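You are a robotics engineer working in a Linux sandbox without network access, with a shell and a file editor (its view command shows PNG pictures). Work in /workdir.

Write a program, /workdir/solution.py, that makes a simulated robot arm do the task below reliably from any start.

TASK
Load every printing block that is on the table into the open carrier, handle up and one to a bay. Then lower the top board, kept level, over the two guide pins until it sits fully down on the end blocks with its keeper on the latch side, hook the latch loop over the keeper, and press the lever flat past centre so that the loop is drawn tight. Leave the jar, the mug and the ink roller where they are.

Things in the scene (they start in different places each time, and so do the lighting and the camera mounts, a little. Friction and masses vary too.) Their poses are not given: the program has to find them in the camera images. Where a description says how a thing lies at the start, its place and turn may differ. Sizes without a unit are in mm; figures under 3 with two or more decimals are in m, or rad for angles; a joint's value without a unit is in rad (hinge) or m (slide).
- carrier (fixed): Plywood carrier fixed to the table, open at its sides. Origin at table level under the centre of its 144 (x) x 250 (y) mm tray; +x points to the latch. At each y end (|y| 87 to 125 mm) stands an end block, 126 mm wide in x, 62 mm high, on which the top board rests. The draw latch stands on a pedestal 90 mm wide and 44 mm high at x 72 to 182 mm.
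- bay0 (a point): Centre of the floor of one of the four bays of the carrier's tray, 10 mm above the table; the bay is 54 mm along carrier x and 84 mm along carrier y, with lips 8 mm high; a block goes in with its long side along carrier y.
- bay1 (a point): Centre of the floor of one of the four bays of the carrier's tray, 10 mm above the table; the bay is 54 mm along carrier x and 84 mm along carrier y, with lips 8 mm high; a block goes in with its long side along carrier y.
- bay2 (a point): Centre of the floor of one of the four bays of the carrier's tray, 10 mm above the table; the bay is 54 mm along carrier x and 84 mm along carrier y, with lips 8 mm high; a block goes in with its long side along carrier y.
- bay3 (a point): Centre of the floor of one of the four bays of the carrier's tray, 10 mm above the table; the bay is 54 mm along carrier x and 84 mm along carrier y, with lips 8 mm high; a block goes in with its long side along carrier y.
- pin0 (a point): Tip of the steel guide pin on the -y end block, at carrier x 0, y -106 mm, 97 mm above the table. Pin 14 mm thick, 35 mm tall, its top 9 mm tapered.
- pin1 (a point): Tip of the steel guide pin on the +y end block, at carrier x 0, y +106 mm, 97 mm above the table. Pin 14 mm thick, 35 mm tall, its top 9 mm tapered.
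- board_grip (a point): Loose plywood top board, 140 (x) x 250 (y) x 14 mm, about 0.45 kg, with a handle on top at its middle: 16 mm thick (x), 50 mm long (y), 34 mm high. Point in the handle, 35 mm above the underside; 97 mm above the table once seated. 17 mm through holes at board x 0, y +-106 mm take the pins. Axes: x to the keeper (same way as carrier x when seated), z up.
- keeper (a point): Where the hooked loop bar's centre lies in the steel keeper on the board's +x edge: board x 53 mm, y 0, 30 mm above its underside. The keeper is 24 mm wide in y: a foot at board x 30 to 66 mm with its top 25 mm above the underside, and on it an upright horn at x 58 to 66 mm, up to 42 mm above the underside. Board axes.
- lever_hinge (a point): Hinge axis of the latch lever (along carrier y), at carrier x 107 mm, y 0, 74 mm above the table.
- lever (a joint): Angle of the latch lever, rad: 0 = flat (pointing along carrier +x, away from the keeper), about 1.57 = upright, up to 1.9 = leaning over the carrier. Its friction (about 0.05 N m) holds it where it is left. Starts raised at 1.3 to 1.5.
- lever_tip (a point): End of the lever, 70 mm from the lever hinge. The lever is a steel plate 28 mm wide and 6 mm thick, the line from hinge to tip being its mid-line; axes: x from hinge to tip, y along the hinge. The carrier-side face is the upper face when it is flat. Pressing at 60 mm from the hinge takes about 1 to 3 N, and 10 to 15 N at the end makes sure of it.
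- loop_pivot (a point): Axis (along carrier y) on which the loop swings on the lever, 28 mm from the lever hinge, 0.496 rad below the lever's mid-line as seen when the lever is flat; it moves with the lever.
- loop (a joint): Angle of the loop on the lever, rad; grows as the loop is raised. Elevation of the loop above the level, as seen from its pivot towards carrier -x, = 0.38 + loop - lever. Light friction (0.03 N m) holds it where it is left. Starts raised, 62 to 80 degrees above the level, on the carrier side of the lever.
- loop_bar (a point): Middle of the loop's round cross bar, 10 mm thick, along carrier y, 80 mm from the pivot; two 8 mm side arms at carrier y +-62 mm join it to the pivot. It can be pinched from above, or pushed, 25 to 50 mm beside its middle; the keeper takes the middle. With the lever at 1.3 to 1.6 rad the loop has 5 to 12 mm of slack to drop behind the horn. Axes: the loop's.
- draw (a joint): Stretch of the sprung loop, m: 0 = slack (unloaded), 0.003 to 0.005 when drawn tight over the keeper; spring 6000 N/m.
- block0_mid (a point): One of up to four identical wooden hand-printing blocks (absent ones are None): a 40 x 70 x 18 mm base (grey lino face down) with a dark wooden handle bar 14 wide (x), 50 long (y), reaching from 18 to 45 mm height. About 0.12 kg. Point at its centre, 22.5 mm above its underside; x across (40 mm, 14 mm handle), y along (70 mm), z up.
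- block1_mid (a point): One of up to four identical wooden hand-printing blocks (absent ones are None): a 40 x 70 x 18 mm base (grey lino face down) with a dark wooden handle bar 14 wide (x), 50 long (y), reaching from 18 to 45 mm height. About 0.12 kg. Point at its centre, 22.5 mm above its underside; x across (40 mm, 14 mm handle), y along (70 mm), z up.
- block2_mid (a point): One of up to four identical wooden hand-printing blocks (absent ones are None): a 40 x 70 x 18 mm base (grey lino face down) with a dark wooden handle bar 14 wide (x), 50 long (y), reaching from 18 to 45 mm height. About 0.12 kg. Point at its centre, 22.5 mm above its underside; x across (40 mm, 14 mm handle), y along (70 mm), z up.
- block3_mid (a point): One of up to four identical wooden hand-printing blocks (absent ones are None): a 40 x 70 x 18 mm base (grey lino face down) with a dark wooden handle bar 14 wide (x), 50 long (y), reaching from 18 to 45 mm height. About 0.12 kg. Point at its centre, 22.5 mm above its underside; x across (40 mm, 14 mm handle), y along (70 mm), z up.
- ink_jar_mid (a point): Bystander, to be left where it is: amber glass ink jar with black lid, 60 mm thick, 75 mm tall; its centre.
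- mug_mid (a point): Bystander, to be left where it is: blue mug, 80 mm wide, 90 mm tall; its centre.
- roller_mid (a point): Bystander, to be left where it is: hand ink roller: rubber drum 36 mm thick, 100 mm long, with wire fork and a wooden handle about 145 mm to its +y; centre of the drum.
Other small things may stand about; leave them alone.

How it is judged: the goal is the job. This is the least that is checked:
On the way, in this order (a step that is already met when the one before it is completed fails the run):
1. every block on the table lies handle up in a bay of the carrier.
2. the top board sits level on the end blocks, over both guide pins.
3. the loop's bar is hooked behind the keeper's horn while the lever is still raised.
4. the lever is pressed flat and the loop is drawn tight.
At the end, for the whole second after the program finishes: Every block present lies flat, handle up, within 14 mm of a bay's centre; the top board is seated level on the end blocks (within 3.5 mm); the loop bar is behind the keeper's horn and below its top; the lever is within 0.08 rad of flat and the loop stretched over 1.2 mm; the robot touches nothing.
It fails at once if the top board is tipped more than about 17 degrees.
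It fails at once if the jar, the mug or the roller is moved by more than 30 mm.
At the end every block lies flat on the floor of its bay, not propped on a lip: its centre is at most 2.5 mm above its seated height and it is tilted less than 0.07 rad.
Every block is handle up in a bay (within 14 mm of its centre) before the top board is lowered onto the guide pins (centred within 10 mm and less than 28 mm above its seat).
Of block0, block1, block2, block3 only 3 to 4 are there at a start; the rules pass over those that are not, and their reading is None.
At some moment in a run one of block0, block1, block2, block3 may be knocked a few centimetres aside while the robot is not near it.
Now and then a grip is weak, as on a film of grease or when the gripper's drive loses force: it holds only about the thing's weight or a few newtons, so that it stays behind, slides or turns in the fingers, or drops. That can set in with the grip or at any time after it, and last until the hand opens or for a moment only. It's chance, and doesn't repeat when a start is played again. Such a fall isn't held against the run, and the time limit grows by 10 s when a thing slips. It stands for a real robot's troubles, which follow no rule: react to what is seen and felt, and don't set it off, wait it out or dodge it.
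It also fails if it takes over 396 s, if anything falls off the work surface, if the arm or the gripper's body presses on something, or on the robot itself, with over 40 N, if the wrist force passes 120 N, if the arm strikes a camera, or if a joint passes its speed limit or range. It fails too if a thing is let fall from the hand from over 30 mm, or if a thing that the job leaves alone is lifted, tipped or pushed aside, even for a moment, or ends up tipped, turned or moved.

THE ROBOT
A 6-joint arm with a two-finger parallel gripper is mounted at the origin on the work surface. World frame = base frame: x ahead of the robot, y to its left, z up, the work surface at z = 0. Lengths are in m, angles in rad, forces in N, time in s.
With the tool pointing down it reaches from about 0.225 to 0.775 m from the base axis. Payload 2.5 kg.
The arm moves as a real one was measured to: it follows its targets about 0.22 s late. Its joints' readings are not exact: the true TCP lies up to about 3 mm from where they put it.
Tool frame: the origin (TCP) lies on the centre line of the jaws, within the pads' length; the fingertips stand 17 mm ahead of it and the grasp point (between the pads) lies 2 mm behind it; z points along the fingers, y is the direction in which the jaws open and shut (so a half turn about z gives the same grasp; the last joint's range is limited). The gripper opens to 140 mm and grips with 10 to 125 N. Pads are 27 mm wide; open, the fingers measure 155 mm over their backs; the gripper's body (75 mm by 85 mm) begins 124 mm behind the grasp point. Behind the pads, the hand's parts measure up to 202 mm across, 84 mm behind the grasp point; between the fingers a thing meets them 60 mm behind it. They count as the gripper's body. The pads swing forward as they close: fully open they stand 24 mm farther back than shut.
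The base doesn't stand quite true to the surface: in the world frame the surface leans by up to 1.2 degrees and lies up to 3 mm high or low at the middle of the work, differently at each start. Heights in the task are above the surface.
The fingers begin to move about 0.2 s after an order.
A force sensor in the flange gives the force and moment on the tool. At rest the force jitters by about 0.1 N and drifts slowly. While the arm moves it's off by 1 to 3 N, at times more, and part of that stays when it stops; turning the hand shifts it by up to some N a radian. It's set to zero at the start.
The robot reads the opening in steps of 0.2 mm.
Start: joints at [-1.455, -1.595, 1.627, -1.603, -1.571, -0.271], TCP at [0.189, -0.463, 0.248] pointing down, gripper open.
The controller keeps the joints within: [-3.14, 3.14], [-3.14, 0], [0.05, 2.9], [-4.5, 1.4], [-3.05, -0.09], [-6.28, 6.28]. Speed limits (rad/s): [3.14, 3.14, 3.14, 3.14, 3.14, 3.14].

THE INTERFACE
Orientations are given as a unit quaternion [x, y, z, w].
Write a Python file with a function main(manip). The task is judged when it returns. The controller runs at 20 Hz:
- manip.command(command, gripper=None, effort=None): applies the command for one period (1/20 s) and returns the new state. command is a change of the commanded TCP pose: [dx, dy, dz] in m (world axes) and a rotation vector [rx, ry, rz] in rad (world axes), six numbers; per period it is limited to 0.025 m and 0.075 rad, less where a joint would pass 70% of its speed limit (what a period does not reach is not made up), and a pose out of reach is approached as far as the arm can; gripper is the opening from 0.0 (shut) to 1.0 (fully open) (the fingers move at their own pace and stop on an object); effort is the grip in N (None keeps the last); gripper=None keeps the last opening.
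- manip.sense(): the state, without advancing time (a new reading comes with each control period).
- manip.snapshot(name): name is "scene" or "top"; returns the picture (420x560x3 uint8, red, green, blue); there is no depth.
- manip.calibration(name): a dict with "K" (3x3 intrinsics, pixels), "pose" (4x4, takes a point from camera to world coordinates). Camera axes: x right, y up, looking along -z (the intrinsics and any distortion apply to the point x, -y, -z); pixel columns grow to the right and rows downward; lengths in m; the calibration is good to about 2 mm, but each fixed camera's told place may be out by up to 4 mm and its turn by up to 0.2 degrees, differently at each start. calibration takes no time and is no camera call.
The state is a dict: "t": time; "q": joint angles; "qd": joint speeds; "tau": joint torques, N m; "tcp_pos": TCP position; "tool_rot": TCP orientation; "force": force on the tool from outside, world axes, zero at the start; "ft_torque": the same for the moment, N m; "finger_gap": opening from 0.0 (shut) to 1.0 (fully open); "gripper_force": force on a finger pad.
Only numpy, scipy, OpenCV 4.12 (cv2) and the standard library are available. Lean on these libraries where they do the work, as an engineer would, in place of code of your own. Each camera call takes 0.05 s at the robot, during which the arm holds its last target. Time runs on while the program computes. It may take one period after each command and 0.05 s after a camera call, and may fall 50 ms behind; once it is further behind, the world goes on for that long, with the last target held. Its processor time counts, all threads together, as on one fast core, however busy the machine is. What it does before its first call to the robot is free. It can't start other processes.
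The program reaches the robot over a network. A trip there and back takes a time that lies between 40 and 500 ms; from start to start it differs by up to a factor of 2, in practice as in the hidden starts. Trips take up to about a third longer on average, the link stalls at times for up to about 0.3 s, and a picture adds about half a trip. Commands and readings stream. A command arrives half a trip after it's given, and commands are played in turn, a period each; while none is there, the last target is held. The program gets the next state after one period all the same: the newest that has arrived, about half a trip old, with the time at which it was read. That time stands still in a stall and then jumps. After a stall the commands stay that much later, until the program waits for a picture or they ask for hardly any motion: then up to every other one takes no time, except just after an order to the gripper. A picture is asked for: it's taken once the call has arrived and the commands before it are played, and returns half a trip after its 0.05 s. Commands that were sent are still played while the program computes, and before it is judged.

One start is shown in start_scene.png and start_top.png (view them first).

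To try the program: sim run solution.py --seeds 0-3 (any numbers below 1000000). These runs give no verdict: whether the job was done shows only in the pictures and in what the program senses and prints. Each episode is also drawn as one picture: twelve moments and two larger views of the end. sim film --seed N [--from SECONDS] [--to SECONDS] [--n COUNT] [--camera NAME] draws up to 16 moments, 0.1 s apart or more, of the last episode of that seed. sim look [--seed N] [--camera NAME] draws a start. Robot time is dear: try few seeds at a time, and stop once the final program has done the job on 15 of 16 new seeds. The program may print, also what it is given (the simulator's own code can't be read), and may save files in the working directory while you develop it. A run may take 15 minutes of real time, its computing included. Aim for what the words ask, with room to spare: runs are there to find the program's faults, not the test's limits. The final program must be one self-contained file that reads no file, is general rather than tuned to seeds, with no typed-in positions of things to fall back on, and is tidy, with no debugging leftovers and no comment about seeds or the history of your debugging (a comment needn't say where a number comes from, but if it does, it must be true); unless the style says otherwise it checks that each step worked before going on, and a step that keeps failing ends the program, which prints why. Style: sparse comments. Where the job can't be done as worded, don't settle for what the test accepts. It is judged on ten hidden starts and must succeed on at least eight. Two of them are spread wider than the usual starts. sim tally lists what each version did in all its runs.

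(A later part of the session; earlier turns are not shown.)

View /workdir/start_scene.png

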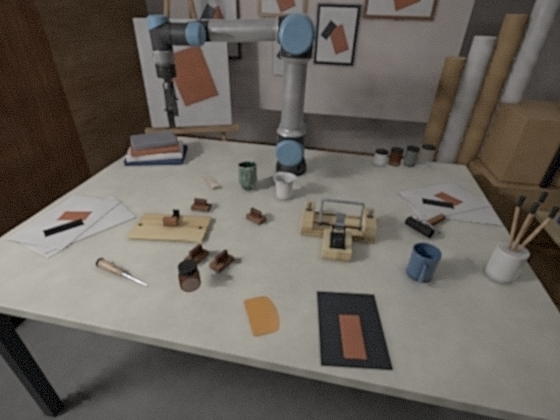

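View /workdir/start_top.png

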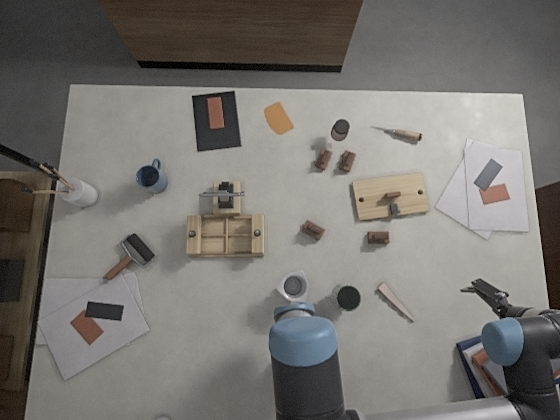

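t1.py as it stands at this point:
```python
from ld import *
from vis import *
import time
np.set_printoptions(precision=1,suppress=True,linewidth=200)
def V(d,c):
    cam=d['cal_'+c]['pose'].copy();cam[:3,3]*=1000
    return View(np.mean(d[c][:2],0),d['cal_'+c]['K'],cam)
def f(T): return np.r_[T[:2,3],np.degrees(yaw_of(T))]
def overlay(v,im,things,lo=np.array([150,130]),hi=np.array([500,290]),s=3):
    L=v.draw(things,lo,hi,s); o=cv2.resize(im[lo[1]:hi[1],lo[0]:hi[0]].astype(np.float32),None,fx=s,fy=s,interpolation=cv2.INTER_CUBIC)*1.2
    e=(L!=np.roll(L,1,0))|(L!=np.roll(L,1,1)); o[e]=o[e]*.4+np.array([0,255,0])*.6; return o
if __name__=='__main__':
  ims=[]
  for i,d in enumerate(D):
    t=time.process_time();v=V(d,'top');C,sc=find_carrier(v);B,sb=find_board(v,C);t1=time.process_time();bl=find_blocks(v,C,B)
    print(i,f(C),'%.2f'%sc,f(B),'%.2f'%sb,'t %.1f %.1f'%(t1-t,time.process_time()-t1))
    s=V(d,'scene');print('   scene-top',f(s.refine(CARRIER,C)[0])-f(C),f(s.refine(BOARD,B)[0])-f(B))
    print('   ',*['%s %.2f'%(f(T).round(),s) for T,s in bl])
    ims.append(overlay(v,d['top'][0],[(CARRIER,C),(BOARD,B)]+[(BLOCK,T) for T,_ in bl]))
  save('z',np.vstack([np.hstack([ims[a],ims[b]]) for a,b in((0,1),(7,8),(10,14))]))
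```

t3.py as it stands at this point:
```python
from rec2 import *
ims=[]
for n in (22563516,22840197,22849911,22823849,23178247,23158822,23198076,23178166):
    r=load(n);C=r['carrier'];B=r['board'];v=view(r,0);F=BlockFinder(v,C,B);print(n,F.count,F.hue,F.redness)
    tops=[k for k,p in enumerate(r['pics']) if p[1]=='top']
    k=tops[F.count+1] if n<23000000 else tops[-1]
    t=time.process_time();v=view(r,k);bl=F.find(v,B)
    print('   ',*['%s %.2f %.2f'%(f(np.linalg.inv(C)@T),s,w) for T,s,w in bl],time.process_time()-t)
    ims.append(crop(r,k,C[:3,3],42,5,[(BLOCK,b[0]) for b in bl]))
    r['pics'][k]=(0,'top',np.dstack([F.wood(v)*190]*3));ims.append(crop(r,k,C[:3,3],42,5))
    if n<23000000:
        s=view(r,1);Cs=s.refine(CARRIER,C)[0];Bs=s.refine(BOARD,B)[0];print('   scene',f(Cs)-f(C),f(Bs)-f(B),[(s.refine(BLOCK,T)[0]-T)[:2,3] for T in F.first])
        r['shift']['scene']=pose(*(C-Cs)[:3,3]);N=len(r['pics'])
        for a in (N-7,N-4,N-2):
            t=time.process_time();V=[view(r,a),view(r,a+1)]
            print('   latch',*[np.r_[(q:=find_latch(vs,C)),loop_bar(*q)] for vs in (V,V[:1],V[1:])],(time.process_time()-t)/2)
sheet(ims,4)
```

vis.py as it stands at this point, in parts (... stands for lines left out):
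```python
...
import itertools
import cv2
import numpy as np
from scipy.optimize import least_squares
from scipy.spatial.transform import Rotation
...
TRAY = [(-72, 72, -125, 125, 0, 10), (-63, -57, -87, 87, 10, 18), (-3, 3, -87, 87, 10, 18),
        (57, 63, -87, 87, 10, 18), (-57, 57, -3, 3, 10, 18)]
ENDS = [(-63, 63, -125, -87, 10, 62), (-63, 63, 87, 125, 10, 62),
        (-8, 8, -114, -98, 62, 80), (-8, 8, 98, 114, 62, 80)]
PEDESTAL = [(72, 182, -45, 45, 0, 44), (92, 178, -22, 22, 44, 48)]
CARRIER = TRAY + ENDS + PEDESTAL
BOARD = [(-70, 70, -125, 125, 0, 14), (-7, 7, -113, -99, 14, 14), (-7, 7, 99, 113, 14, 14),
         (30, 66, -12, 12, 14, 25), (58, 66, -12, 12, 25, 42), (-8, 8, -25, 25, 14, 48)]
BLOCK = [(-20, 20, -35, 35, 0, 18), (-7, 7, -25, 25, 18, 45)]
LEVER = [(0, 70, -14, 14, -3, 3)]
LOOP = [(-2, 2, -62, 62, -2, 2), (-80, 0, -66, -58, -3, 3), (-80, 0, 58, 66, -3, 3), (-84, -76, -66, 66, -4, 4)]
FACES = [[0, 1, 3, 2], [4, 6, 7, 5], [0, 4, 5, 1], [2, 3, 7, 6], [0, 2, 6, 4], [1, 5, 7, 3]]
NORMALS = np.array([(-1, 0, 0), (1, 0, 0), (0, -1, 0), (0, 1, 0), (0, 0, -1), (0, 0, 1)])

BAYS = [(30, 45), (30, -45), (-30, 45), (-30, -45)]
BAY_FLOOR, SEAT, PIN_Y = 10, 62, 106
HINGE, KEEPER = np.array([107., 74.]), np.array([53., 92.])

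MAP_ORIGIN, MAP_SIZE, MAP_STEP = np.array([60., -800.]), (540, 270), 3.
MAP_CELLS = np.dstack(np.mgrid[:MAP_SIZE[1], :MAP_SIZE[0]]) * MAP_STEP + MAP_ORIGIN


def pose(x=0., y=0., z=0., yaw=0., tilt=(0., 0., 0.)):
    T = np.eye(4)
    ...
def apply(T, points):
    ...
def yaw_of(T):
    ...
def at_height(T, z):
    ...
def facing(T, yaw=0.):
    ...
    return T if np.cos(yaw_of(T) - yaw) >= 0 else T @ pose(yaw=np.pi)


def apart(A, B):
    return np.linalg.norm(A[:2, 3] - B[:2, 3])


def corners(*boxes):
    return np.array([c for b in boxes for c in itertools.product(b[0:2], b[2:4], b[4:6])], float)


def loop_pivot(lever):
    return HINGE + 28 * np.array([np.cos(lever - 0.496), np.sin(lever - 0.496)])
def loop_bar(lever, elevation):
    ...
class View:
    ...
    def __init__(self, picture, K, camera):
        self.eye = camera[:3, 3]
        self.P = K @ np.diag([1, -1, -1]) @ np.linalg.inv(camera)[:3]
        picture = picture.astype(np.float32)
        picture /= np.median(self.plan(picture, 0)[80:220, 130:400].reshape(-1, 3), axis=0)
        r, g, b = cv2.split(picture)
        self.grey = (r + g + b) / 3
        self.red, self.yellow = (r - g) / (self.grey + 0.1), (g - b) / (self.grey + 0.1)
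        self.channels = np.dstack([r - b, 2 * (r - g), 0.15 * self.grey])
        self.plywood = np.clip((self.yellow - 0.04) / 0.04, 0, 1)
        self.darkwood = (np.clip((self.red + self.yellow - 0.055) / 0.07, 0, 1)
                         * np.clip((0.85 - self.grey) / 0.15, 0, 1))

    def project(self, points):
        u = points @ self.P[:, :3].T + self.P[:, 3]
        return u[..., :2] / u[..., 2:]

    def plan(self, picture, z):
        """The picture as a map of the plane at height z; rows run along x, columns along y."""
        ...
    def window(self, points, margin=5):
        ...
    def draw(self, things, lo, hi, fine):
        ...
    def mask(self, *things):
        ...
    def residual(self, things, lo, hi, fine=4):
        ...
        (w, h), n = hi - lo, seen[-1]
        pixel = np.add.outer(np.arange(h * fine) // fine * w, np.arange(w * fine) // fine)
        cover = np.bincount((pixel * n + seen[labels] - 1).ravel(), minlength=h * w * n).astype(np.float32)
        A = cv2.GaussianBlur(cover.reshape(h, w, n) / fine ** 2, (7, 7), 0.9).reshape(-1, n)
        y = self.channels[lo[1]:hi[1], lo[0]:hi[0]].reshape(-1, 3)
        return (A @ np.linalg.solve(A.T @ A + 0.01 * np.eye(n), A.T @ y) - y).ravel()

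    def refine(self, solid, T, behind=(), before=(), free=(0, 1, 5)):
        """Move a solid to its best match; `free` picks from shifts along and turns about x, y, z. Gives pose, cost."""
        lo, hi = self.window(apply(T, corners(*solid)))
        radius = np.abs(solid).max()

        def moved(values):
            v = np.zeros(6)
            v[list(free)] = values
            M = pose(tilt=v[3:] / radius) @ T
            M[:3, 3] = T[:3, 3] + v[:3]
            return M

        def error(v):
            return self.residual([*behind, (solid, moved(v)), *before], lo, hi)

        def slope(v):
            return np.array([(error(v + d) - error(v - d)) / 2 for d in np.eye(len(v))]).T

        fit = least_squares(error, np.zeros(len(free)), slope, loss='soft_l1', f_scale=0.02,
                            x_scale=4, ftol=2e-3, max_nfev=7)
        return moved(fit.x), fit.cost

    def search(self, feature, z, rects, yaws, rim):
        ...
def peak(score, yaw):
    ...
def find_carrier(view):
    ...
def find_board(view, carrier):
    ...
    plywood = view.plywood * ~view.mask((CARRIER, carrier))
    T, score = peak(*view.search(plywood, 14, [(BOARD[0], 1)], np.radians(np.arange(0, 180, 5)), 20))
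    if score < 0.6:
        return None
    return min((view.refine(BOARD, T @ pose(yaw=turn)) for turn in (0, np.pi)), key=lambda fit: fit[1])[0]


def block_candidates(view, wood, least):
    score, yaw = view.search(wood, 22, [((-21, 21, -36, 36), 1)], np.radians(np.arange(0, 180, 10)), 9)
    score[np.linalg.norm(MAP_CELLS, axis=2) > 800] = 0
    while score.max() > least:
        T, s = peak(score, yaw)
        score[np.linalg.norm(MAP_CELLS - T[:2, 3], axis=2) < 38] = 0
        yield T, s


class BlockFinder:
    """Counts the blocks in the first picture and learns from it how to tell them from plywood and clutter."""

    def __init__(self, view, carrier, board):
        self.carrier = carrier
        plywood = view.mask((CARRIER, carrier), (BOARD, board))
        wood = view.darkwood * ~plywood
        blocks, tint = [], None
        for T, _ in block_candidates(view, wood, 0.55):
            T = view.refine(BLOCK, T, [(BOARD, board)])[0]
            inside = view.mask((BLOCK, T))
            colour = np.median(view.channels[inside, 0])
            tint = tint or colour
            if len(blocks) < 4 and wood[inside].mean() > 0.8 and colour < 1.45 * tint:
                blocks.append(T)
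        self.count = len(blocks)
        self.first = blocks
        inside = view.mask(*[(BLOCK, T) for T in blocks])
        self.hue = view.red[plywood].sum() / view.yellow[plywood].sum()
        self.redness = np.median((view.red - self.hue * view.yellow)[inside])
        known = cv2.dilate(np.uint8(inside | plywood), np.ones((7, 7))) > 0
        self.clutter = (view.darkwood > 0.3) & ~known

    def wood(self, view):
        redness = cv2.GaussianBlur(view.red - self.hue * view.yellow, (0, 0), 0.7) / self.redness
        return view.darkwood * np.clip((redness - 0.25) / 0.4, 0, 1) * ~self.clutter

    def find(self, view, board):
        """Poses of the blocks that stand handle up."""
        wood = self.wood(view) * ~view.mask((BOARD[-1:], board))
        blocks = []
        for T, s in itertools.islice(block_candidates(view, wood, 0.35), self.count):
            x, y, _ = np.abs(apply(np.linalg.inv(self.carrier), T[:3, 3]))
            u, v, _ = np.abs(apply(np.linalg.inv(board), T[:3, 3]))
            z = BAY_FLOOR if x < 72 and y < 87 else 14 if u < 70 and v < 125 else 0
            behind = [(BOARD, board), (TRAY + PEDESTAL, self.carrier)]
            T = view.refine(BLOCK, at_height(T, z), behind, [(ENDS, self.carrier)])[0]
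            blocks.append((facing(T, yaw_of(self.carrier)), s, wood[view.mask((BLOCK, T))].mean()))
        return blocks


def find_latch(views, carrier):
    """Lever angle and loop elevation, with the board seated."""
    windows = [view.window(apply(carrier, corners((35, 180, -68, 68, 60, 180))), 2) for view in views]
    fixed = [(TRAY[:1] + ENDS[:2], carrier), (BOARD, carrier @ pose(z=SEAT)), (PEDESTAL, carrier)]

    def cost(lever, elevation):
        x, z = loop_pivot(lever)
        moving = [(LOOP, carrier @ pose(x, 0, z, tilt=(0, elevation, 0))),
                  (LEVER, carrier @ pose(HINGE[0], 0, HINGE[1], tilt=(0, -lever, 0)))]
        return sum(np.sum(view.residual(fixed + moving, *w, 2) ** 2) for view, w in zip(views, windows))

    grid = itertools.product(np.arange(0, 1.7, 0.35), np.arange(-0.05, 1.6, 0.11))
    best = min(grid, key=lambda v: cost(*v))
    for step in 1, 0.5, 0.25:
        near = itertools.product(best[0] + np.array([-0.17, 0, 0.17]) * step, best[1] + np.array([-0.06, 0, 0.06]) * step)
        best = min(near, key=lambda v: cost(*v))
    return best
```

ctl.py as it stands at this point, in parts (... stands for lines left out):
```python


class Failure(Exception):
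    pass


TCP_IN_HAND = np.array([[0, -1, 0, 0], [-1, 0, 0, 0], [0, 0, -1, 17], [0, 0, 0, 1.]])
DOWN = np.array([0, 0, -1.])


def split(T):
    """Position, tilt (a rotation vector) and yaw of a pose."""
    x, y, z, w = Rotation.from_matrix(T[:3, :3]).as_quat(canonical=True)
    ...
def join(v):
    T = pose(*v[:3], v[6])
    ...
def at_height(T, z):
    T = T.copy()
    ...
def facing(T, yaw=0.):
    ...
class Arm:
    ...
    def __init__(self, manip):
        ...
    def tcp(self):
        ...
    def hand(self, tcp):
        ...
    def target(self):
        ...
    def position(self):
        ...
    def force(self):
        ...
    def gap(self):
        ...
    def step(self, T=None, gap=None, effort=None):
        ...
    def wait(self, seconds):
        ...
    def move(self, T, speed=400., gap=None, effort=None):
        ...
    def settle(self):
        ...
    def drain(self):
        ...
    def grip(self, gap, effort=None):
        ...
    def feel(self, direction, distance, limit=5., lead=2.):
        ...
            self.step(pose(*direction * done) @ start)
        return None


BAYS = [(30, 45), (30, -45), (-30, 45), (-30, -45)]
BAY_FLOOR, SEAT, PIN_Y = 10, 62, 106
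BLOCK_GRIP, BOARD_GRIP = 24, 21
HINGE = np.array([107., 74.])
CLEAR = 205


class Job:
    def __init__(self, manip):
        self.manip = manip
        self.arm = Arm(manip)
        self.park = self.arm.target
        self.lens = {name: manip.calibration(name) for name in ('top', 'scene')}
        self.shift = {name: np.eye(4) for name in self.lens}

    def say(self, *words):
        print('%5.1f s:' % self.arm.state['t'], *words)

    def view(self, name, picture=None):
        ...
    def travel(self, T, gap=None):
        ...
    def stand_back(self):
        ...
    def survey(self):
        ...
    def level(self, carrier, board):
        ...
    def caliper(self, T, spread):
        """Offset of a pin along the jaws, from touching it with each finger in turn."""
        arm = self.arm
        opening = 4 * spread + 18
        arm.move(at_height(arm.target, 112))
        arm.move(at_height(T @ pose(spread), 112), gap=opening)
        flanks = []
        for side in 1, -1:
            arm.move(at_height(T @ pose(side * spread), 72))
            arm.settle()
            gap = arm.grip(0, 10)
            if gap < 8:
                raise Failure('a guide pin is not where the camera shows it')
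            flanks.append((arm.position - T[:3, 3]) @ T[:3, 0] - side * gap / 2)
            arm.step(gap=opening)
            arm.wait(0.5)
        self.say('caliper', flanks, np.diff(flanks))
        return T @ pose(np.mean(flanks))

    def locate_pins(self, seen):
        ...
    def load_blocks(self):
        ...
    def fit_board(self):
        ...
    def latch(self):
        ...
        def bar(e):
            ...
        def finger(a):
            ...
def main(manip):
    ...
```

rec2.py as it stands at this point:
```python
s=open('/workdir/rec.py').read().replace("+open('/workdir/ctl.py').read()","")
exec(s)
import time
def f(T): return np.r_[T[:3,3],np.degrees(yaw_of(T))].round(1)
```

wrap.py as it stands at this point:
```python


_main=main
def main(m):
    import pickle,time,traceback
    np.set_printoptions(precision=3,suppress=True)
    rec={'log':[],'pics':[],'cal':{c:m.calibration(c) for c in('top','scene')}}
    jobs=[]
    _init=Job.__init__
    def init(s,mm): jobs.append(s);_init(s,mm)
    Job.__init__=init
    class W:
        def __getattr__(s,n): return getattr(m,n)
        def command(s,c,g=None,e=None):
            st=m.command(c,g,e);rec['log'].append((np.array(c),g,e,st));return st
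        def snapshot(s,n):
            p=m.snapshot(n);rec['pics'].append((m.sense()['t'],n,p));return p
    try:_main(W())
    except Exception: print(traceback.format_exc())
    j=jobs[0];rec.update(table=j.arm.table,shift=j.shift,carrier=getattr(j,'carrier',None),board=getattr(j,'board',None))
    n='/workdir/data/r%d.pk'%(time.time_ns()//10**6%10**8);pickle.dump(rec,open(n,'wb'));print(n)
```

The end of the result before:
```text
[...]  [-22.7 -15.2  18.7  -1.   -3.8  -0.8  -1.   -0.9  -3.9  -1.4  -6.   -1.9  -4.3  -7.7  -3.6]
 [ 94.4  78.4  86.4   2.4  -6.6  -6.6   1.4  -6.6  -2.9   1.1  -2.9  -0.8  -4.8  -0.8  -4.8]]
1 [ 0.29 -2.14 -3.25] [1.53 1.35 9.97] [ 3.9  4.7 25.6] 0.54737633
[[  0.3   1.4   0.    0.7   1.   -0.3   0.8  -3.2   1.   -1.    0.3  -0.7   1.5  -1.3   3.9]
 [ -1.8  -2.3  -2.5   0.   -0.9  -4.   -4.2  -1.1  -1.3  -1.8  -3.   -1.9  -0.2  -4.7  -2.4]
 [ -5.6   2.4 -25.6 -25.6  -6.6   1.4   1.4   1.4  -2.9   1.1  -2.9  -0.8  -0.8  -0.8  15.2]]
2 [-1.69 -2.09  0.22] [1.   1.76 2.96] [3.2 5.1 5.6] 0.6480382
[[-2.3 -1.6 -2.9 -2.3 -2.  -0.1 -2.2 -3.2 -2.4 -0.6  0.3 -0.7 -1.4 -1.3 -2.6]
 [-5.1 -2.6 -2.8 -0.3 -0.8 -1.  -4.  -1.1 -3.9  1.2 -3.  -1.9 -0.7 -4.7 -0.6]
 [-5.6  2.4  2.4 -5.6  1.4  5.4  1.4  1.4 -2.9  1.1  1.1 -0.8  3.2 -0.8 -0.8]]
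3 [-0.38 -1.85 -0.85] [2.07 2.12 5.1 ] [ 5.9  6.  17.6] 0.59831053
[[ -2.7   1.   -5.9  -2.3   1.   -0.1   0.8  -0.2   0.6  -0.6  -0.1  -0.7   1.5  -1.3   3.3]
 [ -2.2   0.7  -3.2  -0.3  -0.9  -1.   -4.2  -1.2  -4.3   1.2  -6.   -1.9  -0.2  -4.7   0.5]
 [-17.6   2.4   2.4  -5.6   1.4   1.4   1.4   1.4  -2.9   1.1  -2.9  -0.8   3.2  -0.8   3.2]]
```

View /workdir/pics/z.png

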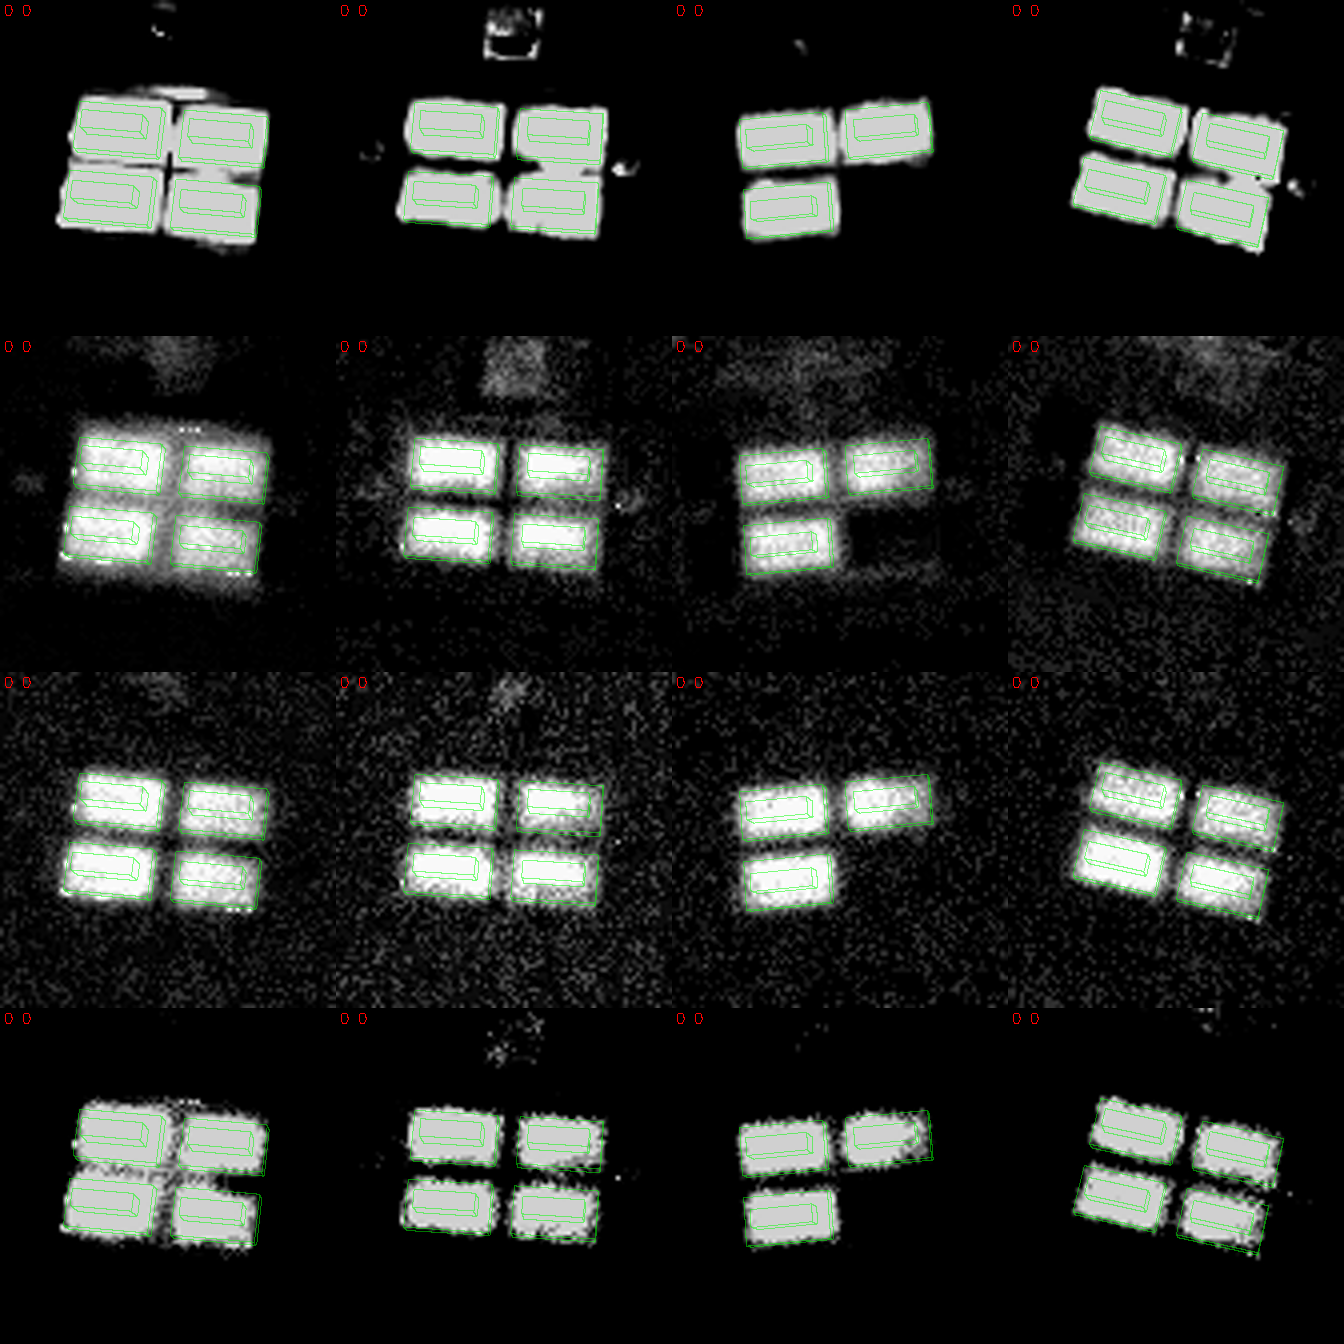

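```bash
cd /workdir; python3 - <<'E'
s=open('vis.py').read()
a=s.index("        r, g, b = cv2.split(picture)");b=s.index("    def project")
s=s[:a]+'''        r, g, b = cv2.split(picture)
        self.grey, self.red, self.yellow = (r + g + b) / 3, r - g, g - b
        self.channels = np.dstack([r - b, 2 * self.red, 0.15 * self.grey])
        self.plywood = np.clip((self.yellow / (self.grey + 0.1) - 0.04) / 0.04, 0, 1)
        self.darkwood = (np.clip(((r - b) / (self.grey + 0.1) - 0.055) / 0.07, 0, 1)
                         * np.clip((0.85 - self.grey) / 0.15, 0, 1))

'''+s[b:]
s=s.replace("behind=(), before=(), free","behind=(), free").replace(", *before]","]")
s=s[:s.index("def block_candidates")]+'''def block_candidates(view, wood, least):
    score, yaw = view.search(wood, 22, [((-21, 21, -36, 36), 1)], np.radians(np.arange(0, 180, 6)), 9)
    score[np.linalg.norm(MAP_CELLS, axis=2) > 800] = 0
    while score.max() > least:
        T, _ = peak(score, yaw)
        score[np.linalg.norm(MAP_CELLS - T[:2, 3], axis=2) < 38] = 0
        yield T


class BlockFinder:
    """Finds the blocks in the first picture and learns from it to tell them from plywood and clutter."""

    def __init__(self, view, carrier, board):
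        self.carrier = carrier
        plywood = view.mask((CARRIER, carrier), (BOARD, board))
        wood = view.darkwood * ~plywood
        self.first, tint = [], None
        for T in block_candidates(view, wood, 0.55):
            T = view.refine(BLOCK, T, [(BOARD, board)])[0]
            inside = view.mask((BLOCK, T))
            colour = np.median(view.channels[inside, 0])
            tint = tint or colour
            if len(self.first) < len(BAYS) and wood[inside].mean() > 0.8 and colour < 1.45 * tint:
                self.first.append(T)
        if not self.first:
            raise Failure('no printing block is in sight')
        blocks = view.mask(*[(BLOCK, T) for T in self.first])
        self.hue = view.red[plywood].sum() / view.yellow[plywood].sum()
        movable = cv2.dilate(np.uint8(blocks | view.mask((BOARD, board))), np.ones((7, 7))) > 0
        self.background = self.redness(view) * ~movable
        self.scale = np.median(self.redness(view)[blocks])

    def redness(self, view):
        """Zero for plywood and for anything grey, in light or shade."""
        return cv2.GaussianBlur(view.red - self.hue * view.yellow, (0, 0), 0.6)

    def wood(self, view):
        return np.clip((self.redness(view) - self.background) / self.scale, 0, 1.2)

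    def find(self, view, board):
        """Poses of the blocks, taken to stand handle up on the table, the tray or the board."""
        wood = self.wood(view) * ~view.mask((BOARD[-1:], board))
        blocks = []
        for T in itertools.islice(block_candidates(view, wood, 0.4), len(self.first)):
            if within(T, self.carrier, 72, 87):
                T = at_height(T, BAY_FLOOR)
            else:
                T = at_height(T, 14 if within(T, board, 70, 125) else 0)
                T = view.refine(BLOCK, T, [(BOARD, board), (CARRIER, self.carrier)])[0]
            blocks.append(facing(T, yaw_of(self.carrier)))
        return blocks


def unchanged(before, after, block):
    lo, hi = before.window(apply(block, corners(*BLOCK)), 2)
    a, b = (cv2.GaussianBlur(v.red, (0, 0), 1)[lo[1]:hi[1], lo[0]:hi[0]] for v in (before, after))
    return cv2.matchTemplate(a, b, cv2.TM_CCOEFF_NORMED).item() > 0.93


'''+s[s.index("def find_latch"):]
s=s.replace('''def corners(''','''def within(T, frame, half_x, half_y):
    x, y, _ = apply(np.linalg.inv(frame), T[:3, 3])
    return abs(x) < half_x and abs(y) < half_y


def corners(''').replace('''def pose(''','''class Failure(Exception):
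    pass


def pose(''').replace("np.arange(0, 1.7, 0.35), np.arange(-0.05, 1.6, 0.11)","np.arange(0, 1.7, 0.2), np.arange(-0.06, 1.6, 0.06)")
s=s.replace('''    for step in 1, 0.5, 0.25:
        near = itertools.product(best[0] + np.array([-0.17, 0, 0.17]) * step, best[1] + np.array([-0.06, 0, 0.06]) * step)
        best = min(near, key=lambda v: cost(*v))''','''    for step in np.outer([0.1, 0.05], [-1, 0, 1]):
        best = min(itertools.product(best[0] + step, best[1] + step / 3), key=lambda v: cost(*v))''')
s=s.replace("HINGE, KEEPER = np.array([107., 74.]), np.array([53., 92.])\n","""HINGE = np.array([107., 74.])

# Heights of the fingertips: over the underside of what they hold, then over the table.
BLOCK_GRIP, BOARD_GRIP = 24, 21
CARRY, CLEAR = 141, 205

TCP_IN_HAND = np.array([[0, -1, 0, 0], [-1, 0, 0, 0], [0, 0, -1, 17], [0, 0, 0, 1.]])
DOWN = np.array([0, 0, -1.])
""")
open('vis.py','w').write(s)
E
cat > ctl.py <<'E'


def split(T):
    """The arguments of pose(): x, y, z, yaw and the three parts of the tilt."""
    _, _, z, w = Rotation.from_matrix(T[:3, :3]).as_quat(canonical=True)
    yaw = 2 * np.arctan2(z, w)
    return np.r_[T[:3, 3], yaw, Rotation.from_matrix((T @ pose(yaw=-yaw))[:3, :3]).as_rotvec()]


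class Arm:
    """Moves the hand. Hand frame: origin between the shut fingertips, jaws along x, z up the fingers."""

    def __init__(self, manip):
        self.manip = manip
        self.table = np.eye(4)
        self.state = manip.sense()
        self.sent = self.tcp()

    def tcp(self):
        return pose(*self.state['tcp_pos'] * 1000, tilt=Rotation.from_quat(self.state['tool_rot']).as_rotvec())

    def hand(self, tcp):
        return np.linalg.inv(self.table) @ tcp @ np.linalg.inv(TCP_IN_HAND)

    @property
    def target(self):
        return self.hand(self.sent)

    @property
    def position(self):
        return self.hand(self.tcp())[:3, 3]

    @property
    def force(self):
        return self.state['force'] @ self.table[:3, :3]

    @property
    def gap(self):
        return self.state['finger_gap'] * 140

    @property
    def squeeze(self):
        return self.state['gripper_force']

    def step(self, T=None, gap=None, effort=None):
        tcp = self.sent if T is None else self.table @ T @ TCP_IN_HAND
        turn = Rotation.from_matrix(tcp[:3, :3] @ self.sent[:3, :3].T).as_rotvec()
        self.state = self.manip.command(np.r_[(tcp - self.sent)[:3, 3] / 1000, turn],
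                                        None if gap is None else gap / 140, effort)
        self.sent = tcp

    def wait(self, seconds):
        for _ in range(round(seconds * 20)):
            self.step()

    def move(self, T, speed=400., gap=None):
        """Straight move with a smooth start and stop. The yaw never crosses +-pi, so the wrist can't wind up."""
        start = split(self.target)
        way = split(T) - start
        length, turn = np.linalg.norm(way[:3]), abs(way[3]) + np.linalg.norm(way[4:])
        seconds = np.pi / 2 * max(np.hypot(length / speed, turn / 1.3), np.sqrt(length / 700), 0.1)
        for phase in np.linspace(0, np.pi, int(seconds * 20) + 2)[1:]:
            v = start + way * (1 - np.cos(phase)) / 2
            self.step(pose(*v[:4], tilt=v[4:]), gap)
            gap = None

    def lift(self, z, speed=400.):
        if self.target[2, 3] < z - 1:
            self.move(at_height(self.target, z), speed)

    def travel(self, T, gap=None, over=CLEAR):
        """Go up, across and down to T."""
        self.lift(over)
        self.move(at_height(T, max(over, T[2, 3])), 450, gap)
        if T[2, 3] < over:
            self.move(T)

    def settle(self):
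        """Wait for the readings to catch up, and make up any motion that the controller cut short."""
        goal = self.target
        for _ in range(3):
            for _ in range(50):
                error = np.linalg.norm(self.position - goal[:3, 3])
                if error < 0.4:
                    return
                self.step()
            if error < 2 or np.linalg.norm(self.force) > 25:
                return
            self.sent = self.tcp()
            self.move(goal, 100)
        raise Failure('the arm does not reach its target')

    def grip(self, gap, effort=None):
        """Work the fingers until they have moved and come to rest; returns their gap."""
        gaps = [self.gap]
        self.step(gap=gap, effort=effort)
        for _ in range(60):
            read_at = self.state['t']
            self.step()
            if self.state['t'] > read_at:
                gaps.append(self.gap)
            if len(gaps) > 4 and np.ptp(gaps[-4:]) < 0.5 and (abs(self.gap - gaps[0]) > 2 or abs(self.gap - gap) < 1):
                break
        return self.gap

    def clasp(self, width, opening, effort):
        """Close on something of a known width, afresh if the grip is weak. Leaves the hand open if it fails."""
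        self.settle()
        for _ in range(2):
            if abs(self.grip(0, effort) + 1.5 - width) < 2.5 and self.squeeze > 0.6 * effort:
                return True
            self.grip(opening)
        return False

    def feel(self, direction, distance, limit=8., lead=2.):
        """Creep on until the hand meets something; returns where, or None.

        The target never runs more than `lead` ahead of the last reading, which bounds the force whatever the lag.
        """
        self.settle()
        start, rest = self.target, self.force
        ahead = progress = idle = 0
        while True:
            reached = (self.position - start[:3, 3]) @ direction
            progress, idle = (reached, 0) if reached > progress + 0.1 else (progress, idle + 1)
            if (rest - self.force) @ direction > limit or idle > 45:
                self.step(pose(*direction * reached) @ start)
                return start[:3, 3] + direction * reached
            if reached > distance - 0.3:
                return None
            ahead = max(ahead, min(ahead + lead / 8, reached + lead, distance))
            self.step(pose(*direction * ahead) @ start)

    def feel_down(self, lowest, limit=8., lead=2.5):
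        """Height of the fingertips at the first contact, or `lowest` if there is none."""
        contact = self.feel(DOWN, self.target[2, 3] - lowest, limit, lead)
        return lowest if contact is None else contact[2]


class Job:
    def __init__(self, manip):
        self.manip = manip
        self.arm = Arm(manip)
        self.park = self.arm.target
        self.lens = {name: manip.calibration(name) for name in ('top', 'scene')}
        self.shift = {name: np.eye(4) for name in self.lens}
        self.top = self.scene = self.carrier = self.board = self.finder = None
        self.filled = set()

    def say(self, words):
        print(f'{self.arm.state["t"]:5.1f} s: {words}')

    def view(self, name, picture=None):
        camera = np.array(self.lens[name]['pose'])
        camera[:3, 3] *= 1000
        picture = self.manip.snapshot(name) if picture is None else picture
        return View(picture, self.lens[name]['K'], self.shift[name] @ np.linalg.inv(self.arm.table) @ camera)

    def look(self):
        """Take the arm out of the way and both pictures."""
        self.arm.travel(self.park)
        self.top, self.scene = self.view('top'), self.view('scene')

    def run(self):
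        self.survey()
        for _ in range(4):
            self.look()
            self.load_blocks()
            if self.fit_board():
                break
        else:
            raise Failure('the top board could not be seated')
        self.say('the board is seated')
        self.close_latch()
        self.say('the latch is closed')

    # Survey

    def survey(self):
        """Find everything in the pictures, then correct the table's plane and the cameras by touch."""
        pictures = {name: self.manip.snapshot(name) for name in self.lens}
        top = self.view('top', pictures['top'])
        carrier = find_carrier(top)
        board = None if carrier is None else find_board(top, carrier)
        if board is None:
            raise Failure('the carrier and the board are not both in sight')
        self.level(carrier, facing(board))
        self.carrier = self.locate_pins(self.view('top', pictures['top']).refine(CARRIER, carrier)[0])
        for name, picture in pictures.items():
            seen = self.view(name, picture).refine(CARRIER, self.carrier)[0]
            self.shift[name] = pose(*(self.carrier - seen)[:3, 3])
        top = self.view('top', pictures['top'])
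        self.finder = BlockFinder(top, self.carrier, top.refine(BOARD, self.shift['top'] @ board)[0])
        self.say(f'{len(self.finder.first)} blocks to load')

    def level(self, carrier, board):
        """Touch the end blocks and the board, and fit the table's plane to them."""
        arm = self.arm
        spots = [(carrier @ pose(35, PIN_Y, SEAT), 16, CLEAR), (carrier @ pose(-45, -PIN_Y, SEAT), 7, 120),
                 (board @ pose(52, 60, 14), 12, 120), (board @ pose(-52, -60, 14), 6, 70)]
        for _ in range(2):
            rows, heights = [], []
            for T, margin, over in spots:
                arm.travel(T @ pose(z=margin), 0, over)
                contact = arm.feel(DOWN, 2 * margin + 4)
                if contact is None:
                    raise Failure('there is nothing to touch where the camera shows the carrier or the board')
                x, y, z = apply(arm.table, contact)
                rows.append([x, y, 1])
                heights.append(z - T[2, 3])
                # Two weak extra rows keep the slopes at zero until the touches settle them.
                plane = np.linalg.lstsq([*rows, [10, 0, 0], [0, 10, 0]], [*heights, 0, 0], rcond=None)[0]
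                arm.table = pose(z=plane[2], tilt=(plane[1], -plane[0], 0))
            if np.abs(rows @ plane - heights).max() < 1:
                return
        raise Failure('the touched heights do not lie on one plane')

    def caliper(self, T, spread):
        """Centre T on a guide pin along its x axis, by closing each finger on the pin in turn."""
        arm = self.arm
        opening = 4 * spread + 18
        for _ in range(3):
            arm.travel(T @ pose(spread, 0, 72), opening, 112)
            flanks = []
            for side in 1, -1:
                arm.move(T @ pose(side * spread, 0, 72))
                arm.settle()
                gap = arm.grip(0, 10)
                flanks.append((arm.position - T[:3, 3]) @ T[:3, 0] - side * gap / 2)
                arm.step(gap=opening)
                arm.wait(0.5)
            T = T @ pose(np.mean(flanks))
            if 10 < flanks[1] - flanks[0] < 15:
                return T
        raise Failure('a guide pin is not where the camera shows it')

    def locate_pins(self, carrier):
        quarter = pose(yaw=np.pi / 2)
        first = self.caliper(carrier @ pose(0, -PIN_Y), 11)
        first = self.caliper(first @ quarter, 11) @ quarter.T
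        second = self.caliper(first @ pose(0, 2 * PIN_Y), 6)
        dx, dy, _ = (second - first)[:3, 3]
        return pose(*(first + second)[:2, 3] / 2, 0, np.arctan2(-dx, dy))

    # Blocks

    def bay_pose(self, bay):
        return self.carrier @ pose(*bay, BAY_FLOOR)

    def bay_of(self, block):
        for bay in BAYS:
            if within(block, self.bay_pose(bay), 10, 10) and np.cos(yaw_of(block) - yaw_of(self.carrier)) > 0.95:
                return bay
        return None

    def load_blocks(self):
        """Work until every block is seen in a bay and has been felt to lie flat there."""
        self.board = find_board(self.top, self.carrier)
        if self.board is None:
            raise Failure('the board does not lie flat on the table')
        count = len(self.finder.first)
        gate = self.carrier @ pose(-92, -172, CARRY)
        for _ in range(count + 8):
            blocks = self.finder.find(self.top, self.board)
            self.filled &= {self.bay_of(T) for T in blocks}
            if len(self.filled) == count:
                self.say('the blocks are loaded')
                return
            loose = [T for T in blocks if self.bay_of(T) not in self.filled]
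            if loose:
                block = min(loose, key=lambda T: (not within(T, self.carrier, 90, 125), apart(T, gate)))
                self.load(block, [T for T in blocks if T is not block], gate)
            self.look()
        raise Failure('a block could not be brought handle up into a bay')

    def load(self, block, others, gate):
        arm = self.arm
        bay = self.bay_of(block)
        if bay and self.lies_flat(block):
            self.filled.add(bay)
            return
        free = [bay for bay in BAYS if not any(within(T, self.bay_pose(bay), 45, 76) for T in others)]
        if not free:
            raise Failure('a fallen block bars the last free bay')
        held = self.pick(block)
        if held is None:
            return
        in_tray = within(block, self.carrier, 72, 87)
        x, y = bay = min(free, key=lambda b: apart(block, self.bay_pose(b))) if in_tray else free[0]
        # In by the open side: a block that falls on an end block tumbles over.
        route = [] if in_tray else [gate, self.carrier @ pose(-92, -35, CARRY)]
        if route and not within(block, self.carrier @ pose(-1000), 1000 - 72, 2000) and \
                not within(block, self.carrier @ pose(0, -1000), 2000, 1000 - 125):
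            arm.lift(CLEAR + 20)
            route.insert(0, at_height(gate, CLEAR + 20))
        gap, squeeze = arm.gap, arm.squeeze
        arm.lift(CARRY)
        for T in *route, self.carrier @ pose(x, 0.9 * y, CARRY):
            arm.move(T, 300)
            if arm.gap < 8:
                self.say('a block fell from the hand')
                return
        slid = abs(arm.gap - gap) > 0.4 or abs(arm.squeeze - squeeze) > 0.2 * squeeze
        floor = BAY_FLOOR + held
        above = floor + (24 if slid else 11)
        arm.move(self.carrier @ pose(x, 0.9 * y, above + 1), 200)
        arm.move(self.carrier @ pose(x, y, above))
        landed = abs(arm.feel_down(floor - 2, 6) - floor) < 1.2 and arm.gap > 8
        arm.grip(32)
        if (landed and not in_tray and held == BLOCK_GRIP) or self.lies_flat(self.bay_pose(bay), 90):
            self.filled.add(bay)

    def pick(self, block):
        """Grip a block's handle; returns the height of the fingertips over its underside, or None."""
        arm = self.arm
        arm.travel(block @ pose(z=90), 36)
        if not unchanged(self.scene, self.view('scene'), block):
            self.say('a block has moved')
            return None
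        held = BLOCK_GRIP
        if any(apart(block, T) < 4 for T in self.finder.first):
            arm.move(block @ pose(z=held), 150)
        else:
            arm.move(block @ pose(z=56), 150)
            contact = arm.feel(DOWN, 56 - held, lead=3)
            if contact is not None:
                held = contact[2] - block[2, 3] + 4
                if held > 42:
                    self.say('the fingers do not get down beside a handle')
                    return None
                arm.move(block @ pose(z=held))
        if not arm.clasp(14, 36, 20):
            self.say('no grip on a block')
            return None
        return held

    def lies_flat(self, block, over=CLEAR):
        """Whether the top of the handle is as low as that of a block on the bay's floor."""
        self.arm.travel(at_height(block, 76), 0, over)
        return abs(self.arm.feel_down(51, lead=3) - BAY_FLOOR - 45) < 1.5

    # Board

    def fit_board(self):
        arm = self.arm
        board = self.top.refine(BOARD, self.board)[0]
        parallax = pose(*(self.scene.refine(BOARD, board)[0] - board)[:3, 3])
        if not self.grip_board(board):
            self.say('no grip on the board')
            return False
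        arm.lift(CARRY, 200)
        aloft = pose(*board[:2, 3], CARRY, yaw_of(self.carrier))
        arm.move(aloft)
        blocks = self.finder.find(self.view('top'), board)
        if not self.hangs_true(parallax @ aloft @ pose(z=-BOARD_GRIP)):
            self.say('the board has slipped')
            return self.put_back(aloft)
        if not self.filled <= {self.bay_of(T) for T in blocks}:
            self.say('a block has left its bay')
            return self.put_back(aloft)
        beside, above = self.carrier @ pose(0, -260, CARRY), self.carrier @ pose(0, 0, CARRY)
        arm.move(beside, 300)
        if arm.gap < 8 or arm.squeeze < 30:
            self.say('the board has slipped')
            return self.put_back(aloft)
        arm.move(above)
        arm.settle()
        seat = SEAT + BOARD_GRIP
        short = np.inf
        if arm.gap > 8:
            arm.move(at_height(above, seat + 44), 100)
            short = arm.feel_down(seat - 3, 18, 3) - seat
            if short > 22 and arm.gap > 8:
                self.say('the board does not go over the pins')
                arm.lift(CARRY, 100)
                arm.move(beside)
                return self.put_back(aloft)
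        landed = abs(short) < 1.5 and arm.gap > 8
        arm.grip(34)
        self.look()
        return self.board_seated(landed)

    def grip_board(self, board):
        """Centre the board under the hand by its handle's ends, then grip the handle's sides."""
        arm = self.arm
        along = facing(board @ pose(yaw=np.pi / 2))
        arm.travel(at_height(along, 70), 76)
        arm.move(at_height(along, 28), 150)
        if not arm.clasp(50, 76, 25):
            return False
        arm.grip(70)
        arm.travel(at_height(board, 60), 34, 60)
        arm.move(at_height(board, BOARD_GRIP), 150)
        return arm.clasp(16, 34, 60)

    def hangs_true(self, expected):
        seen = self.view('scene').refine(BOARD, expected, free=(1, 2, 3))[0]
        self.arm.wait(0.1)
        off = split(np.linalg.inv(expected) @ seen)
        return self.arm.gap > 8 and self.arm.squeeze > 30 and np.abs(off[:3]).max() < 7 and abs(off[4]) < 0.05

    def put_back(self, aloft):
        """Set the board down where it came from, if it is still in the hand."""
        arm = self.arm
        if arm.gap > 8:
            arm.move(aloft, 300)
            arm.move(at_height(aloft, BOARD_GRIP + 30), 120)
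            arm.settle()
        if arm.gap > 8:
            arm.feel_down(BOARD_GRIP - 2, 15, 3)
        arm.grip(34)
        return False

    def board_seated(self, landed):
        """Check the board's place in the picture and, unless it was felt to land cleanly, its height by touch."""
        bays = self.top.mask(*[(BLOCK, self.bay_pose(bay)) for bay in self.filled])
        if self.finder.wood(self.top)[bays].mean() > 0.5:
            return False
        seated = self.carrier @ pose(z=SEAT)
        seen = self.top.refine(BOARD, seated)[0]
        if apart(seen, seated) > 6 or abs(yaw_of(seen) - yaw_of(seated)) > 0.05:
            raise Failure('the board lies askew on the carrier')
        if landed:
            return True
        for _ in range(2):
            heights = []
            for x, y, over in (-35, -PIN_Y, CLEAR), (-35, PIN_Y, 150):
                self.arm.travel(self.carrier @ pose(x, y, 112), 0, over)
                heights.append(self.arm.feel_down(SEAT + 10, lead=3))
            if np.abs(np.array(heights) - SEAT - 14).max() < 2:
                self.look()
                return True
        raise Failure('the board is stuck on the guide pins')

    # Latch

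    def close_latch(self):
        pressed = False
        for _ in range(7):
            lever, elevation = find_latch([self.top, self.scene], self.carrier)
            x, z = loop_bar(lever, elevation)
            if x > 66 or z > 101:
                self.hook_loop(lever, elevation)
                pressed = False
            elif pressed and lever < 0.3:
                return
            else:
                pressed = self.press_lever()
            self.look()
        raise Failure('the latch could not be closed')

    def hook_loop(self, lever, elevation):
        """Pinch the loop's bar, swing it down behind the horn and pull it up against the horn."""
        arm = self.arm

        def at_bar(state):
            x, z = loop_bar(*state)
            return self.carrier @ pose(x, -37, z - 10)

        arm.travel(at_bar((lever, elevation)), 44)
        if not arm.clasp(10, 44, 12):
            self.say('no grip on the loop')
            return
        # With the loop raised, pulling on it brings the lever to where the loop has slack.
        high = max(elevation, 1.1)
        for a, b in itertools.pairwise(np.array([(lever, elevation), (lever, high), (1.4, high), (1.4, -0.06)])):
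            for state in np.linspace(a, b, int(np.abs(b - a) @ [25, 55]) + 2)[1:]:
                arm.step(at_bar(state))
        arm.wait(0.5)
        arm.feel(self.carrier[:3, 0], 10, 9, 2.5)
        arm.grip(26)

    def press_lever(self):
        """Sweep the lever down with the shut fingertips; returns whether it was felt to stop flat."""
        arm = self.arm

        def at_lever(angle):
            x, z = HINGE + 58 * np.array([np.cos(angle), np.sin(angle)]) + 3 * np.array([-np.sin(angle), np.cos(angle)])
            return self.carrier @ pose(x - 7.5, 0, z)

        arm.travel(at_lever(1.6), 0)
        for angle in np.linspace(1.6, 0.1, 80):
            arm.step(at_lever(angle))
        return abs(arm.feel_down(HINGE[1] - 2, 10, 2) - HINGE[1] - 3) < 2


def main(manip):
    job = Job(manip)
    try:
        job.run()
    except Failure as why:
        job.say(f'stopped: {why}')
E
python3 - <<'E'
s=open('/workdir/ctl.py').read()
old=s[s.index("        if route and not within"):s.index("            arm.lift(CLEAR + 20)")]
s=s.replace(old,'''        from_x, from_y, _ = apply(np.linalg.inv(self.carrier), block[:3, 3])
        if route and from_x > 72 and from_y > -125:
''')
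open('/workdir/ctl.py','w').write(s)
s=open('/workdir/wrap.py').read()
s=s.replace("    try:_main(W())",'''    def spy(o,n,fmt=lambda a,r:r):
        fn=getattr(o,n) if not isinstance(o,dict) else o[n]
        def w(*a,**k):
            r=fn(*a,**k);print('   [%.0f]'%jobs[0].arm.state['t'],n,fmt(a,r));return r
        if isinstance(o,dict):o[n]=w
        else:setattr(o,n,w)
    ff=lambda T:split(np.linalg.inv(jobs[0].carrier)@T)[[0,1,3]].round(1).tolist()
    spy(Arm,'feel_down',lambda a,r:'%.1f gap %.1f'%(r,a[0].gap));spy(globals(),'find_latch',lambda a,r:np.r_[r,loop_bar(*r)])
    spy(BlockFinder,'find',lambda a,r:[ff(T) for T in r])
    _ref=View.refine
    def ref(s,so,T,*a,**k):
        r=_ref(s,so,T,*a,**k)
        if 'free' in k: print('   hang',split(np.linalg.inv(T)@r[0]))
        return r
    View.refine=ref
    W=globals().get('inject',lambda W,j:W)(W,jobs)
    try:_main(W())''')
open('/workdir/wrap.py','w').write(s)
E
cat vis.py ctl.py > solution.py; cat solution.py wrap.py > dev.py
cat > t3.py <<'E'
from rec2 import *
for n in (22563516,22840197,22849911,22823849):
    r=load(n);C=r['carrier'];B=r['board'];v=view(r,0);F=BlockFinder(v,C,B)
    tops=[k for k,p in enumerate(r['pics']) if p[1]=='top']
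    for k in tops[2:len(F.first)+4:2]:
        v=view(r,k);print('   ',*[f(np.linalg.inv(C)@T) for T in F.find(v,B)])
    s=view(r,1);Cs=s.refine(CARRIER,C)[0];r['shift']['scene']=pose(*(C-Cs)[:3,3]);N=len(r['pics'])
    for a in (N-7,N-4,N-2):
        t=time.process_time();V=[view(r,a),view(r,a+1)];q=find_latch(V,C)
        print('   latch',np.r_[q,loop_bar(*q)],time.process_time()-t, F.wood(V[0])[V[0].mask(*[(BLOCK,C@pose(*b,10)) for b in BAYS[:3]])].mean(),f(np.linalg.inv(C)@V[0].refine(BOARD,C@pose(z=62))[0]))
import t1
print([len(BlockFinder(v:=View(d['top'][0],d['cal_top']['K'],d['cal_top']['pose']*[1,1,1,1000]/[[1],[1],[1],[1000]]),C:=find_carrier(v),find_board(v,C)).first) for d in t1.D])
E
OMP_NUM_THREADS=1 OPENBLAS_NUM_THREADS=1 python3 t3.py
```

```text
    [  38.9 -363.8    0.    87.3] [ 124.  -469.8    0.     6.8] [ -49.7 -367.8    0.   -24. ] [30.3 43.2 10.  -5.6]
    [ 124.  -469.9    0.     6.8] [30.3 43.2 10.  -5.6] [-32.9  42.2  10.    0.4] [ 28.4 -47.6  10.   -5.6]
    [30.3 43.2 10.  -5.6] [-33.3  45.1  10.    0.4] [-32.3 -45.3  10.   -5.6] [ 28.4 -47.6  10.   -5.6]
   latch [  1.45   1.12  88.58 168.96] 0.6273481429999999 0.17772953 [-1.6 -1.1 62.  -0.1]
   latch [ 0.9   0.05 52.85 89.01] 0.6083532279999999 0.1772934 [-2.8 -1.2 62.  -0.2]
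   latch [-0.1   0.42 57.13 90.9 ] 0.6045504249999998 0.17586653 [-2.2 -1.1 62.  -0.1]
    [ 132.7 -290.5    0.    15.3] [  55.3 -416.6    0.     7.6] [31.  44.1 10.   3.4] [ 150.9 -399.2    0.   -87.2]
    [31.  44.1 10.   3.4] [ 150.8 -399.3    0.   -86.6] [-29.2  40.8  10.    3.4] [ 29.9 -46.   10.    3.4]
    [31.  44.1 10.   3.4] [-29.1  43.8  10.    3.4] [ 33.  -43.1  10.    3.4] [-30.1 -43.2  10.    3.4]
   latch [  1.45   0.6   57.17 142.01] 0.5259236640000005 0.10639518 [-1.6  0.2 62.  -0.3]
   latch [ 0.9   0.05 52.85 89.01] 0.5014670460000001 0.10960627 [-2.8  0.1 62.  -0.1]
   latch [-0.05  0.41 57.56 91.35] 0.5102972929999998 0.10666012 [-2.8 -0.  62.  -0. ]
    [ 206.3 -513.9    0.    -2.6] [31.  43.7 10.  -0.9] [  23.1 -479.7    0.    -9.5]
    [-29.7  42.   10.   -0.9] [31.3 46.7 10.  -0.9] [ 29.4 -43.8  10.   -0.9]
    [31.  43.7 10.  -0.9] [-29.3  44.9  10.    5.1] [-458.1 -809.3    0.   -17.7]
   latch [  1.5    1.18  91.81 171.69] 0.5599689910000016 0.1282655 [-1.  -1.  62.  -0.5]
   latch [ 0.95  0.03 52.21 88.95] 0.5568246880000007 0.13272609 [-1.8 -0.9 62.  -0.6]
   latch [-0.1   0.41 56.8  90.17] 0.5465871800000013 0.12208692 [-1.3 -0.9 62.  -0.5]
    [  46.  -302.8    0.   -10.9] [ 136.7 -368.9    0.   -62.2] [29.3 43.1 10.  -0.8] [ -38.8 -442.5    0.    50.1]
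    [-31.3  40.3  10.   -0.8] [ -38.5 -442.5    0.    50.7] [29.3 43.1 10.  -0.8] [ 31.5 -45.2  10.   -0.8]
    [-28.9  43.8  10.   -0.8] [-29.7 -45.1  10.   -0.8] [29.3 43.1 10.  -0.8] [ 31.5 -45.2  10.   -0.8]
   latch [  1.35   1.23  98.41 170.42] 0.7763931880000001 0.13849378 [-0.9  0.1 62.  -0.1]
   latch [ 0.85  0.09 53.56 90.63] 0.690015090000001 0.14034712 [-1.9  0.1 62.   0. ]
   latch [ 0.    0.42 58.58 93.3 ] 0.6471256580000002 0.14638504 [-1.8  0.  62.   0.1]
[4, 3, 4, 3, 3, 4, 4, 4, 4, 4, 3, 4, 4, 3, 4, 3]
```

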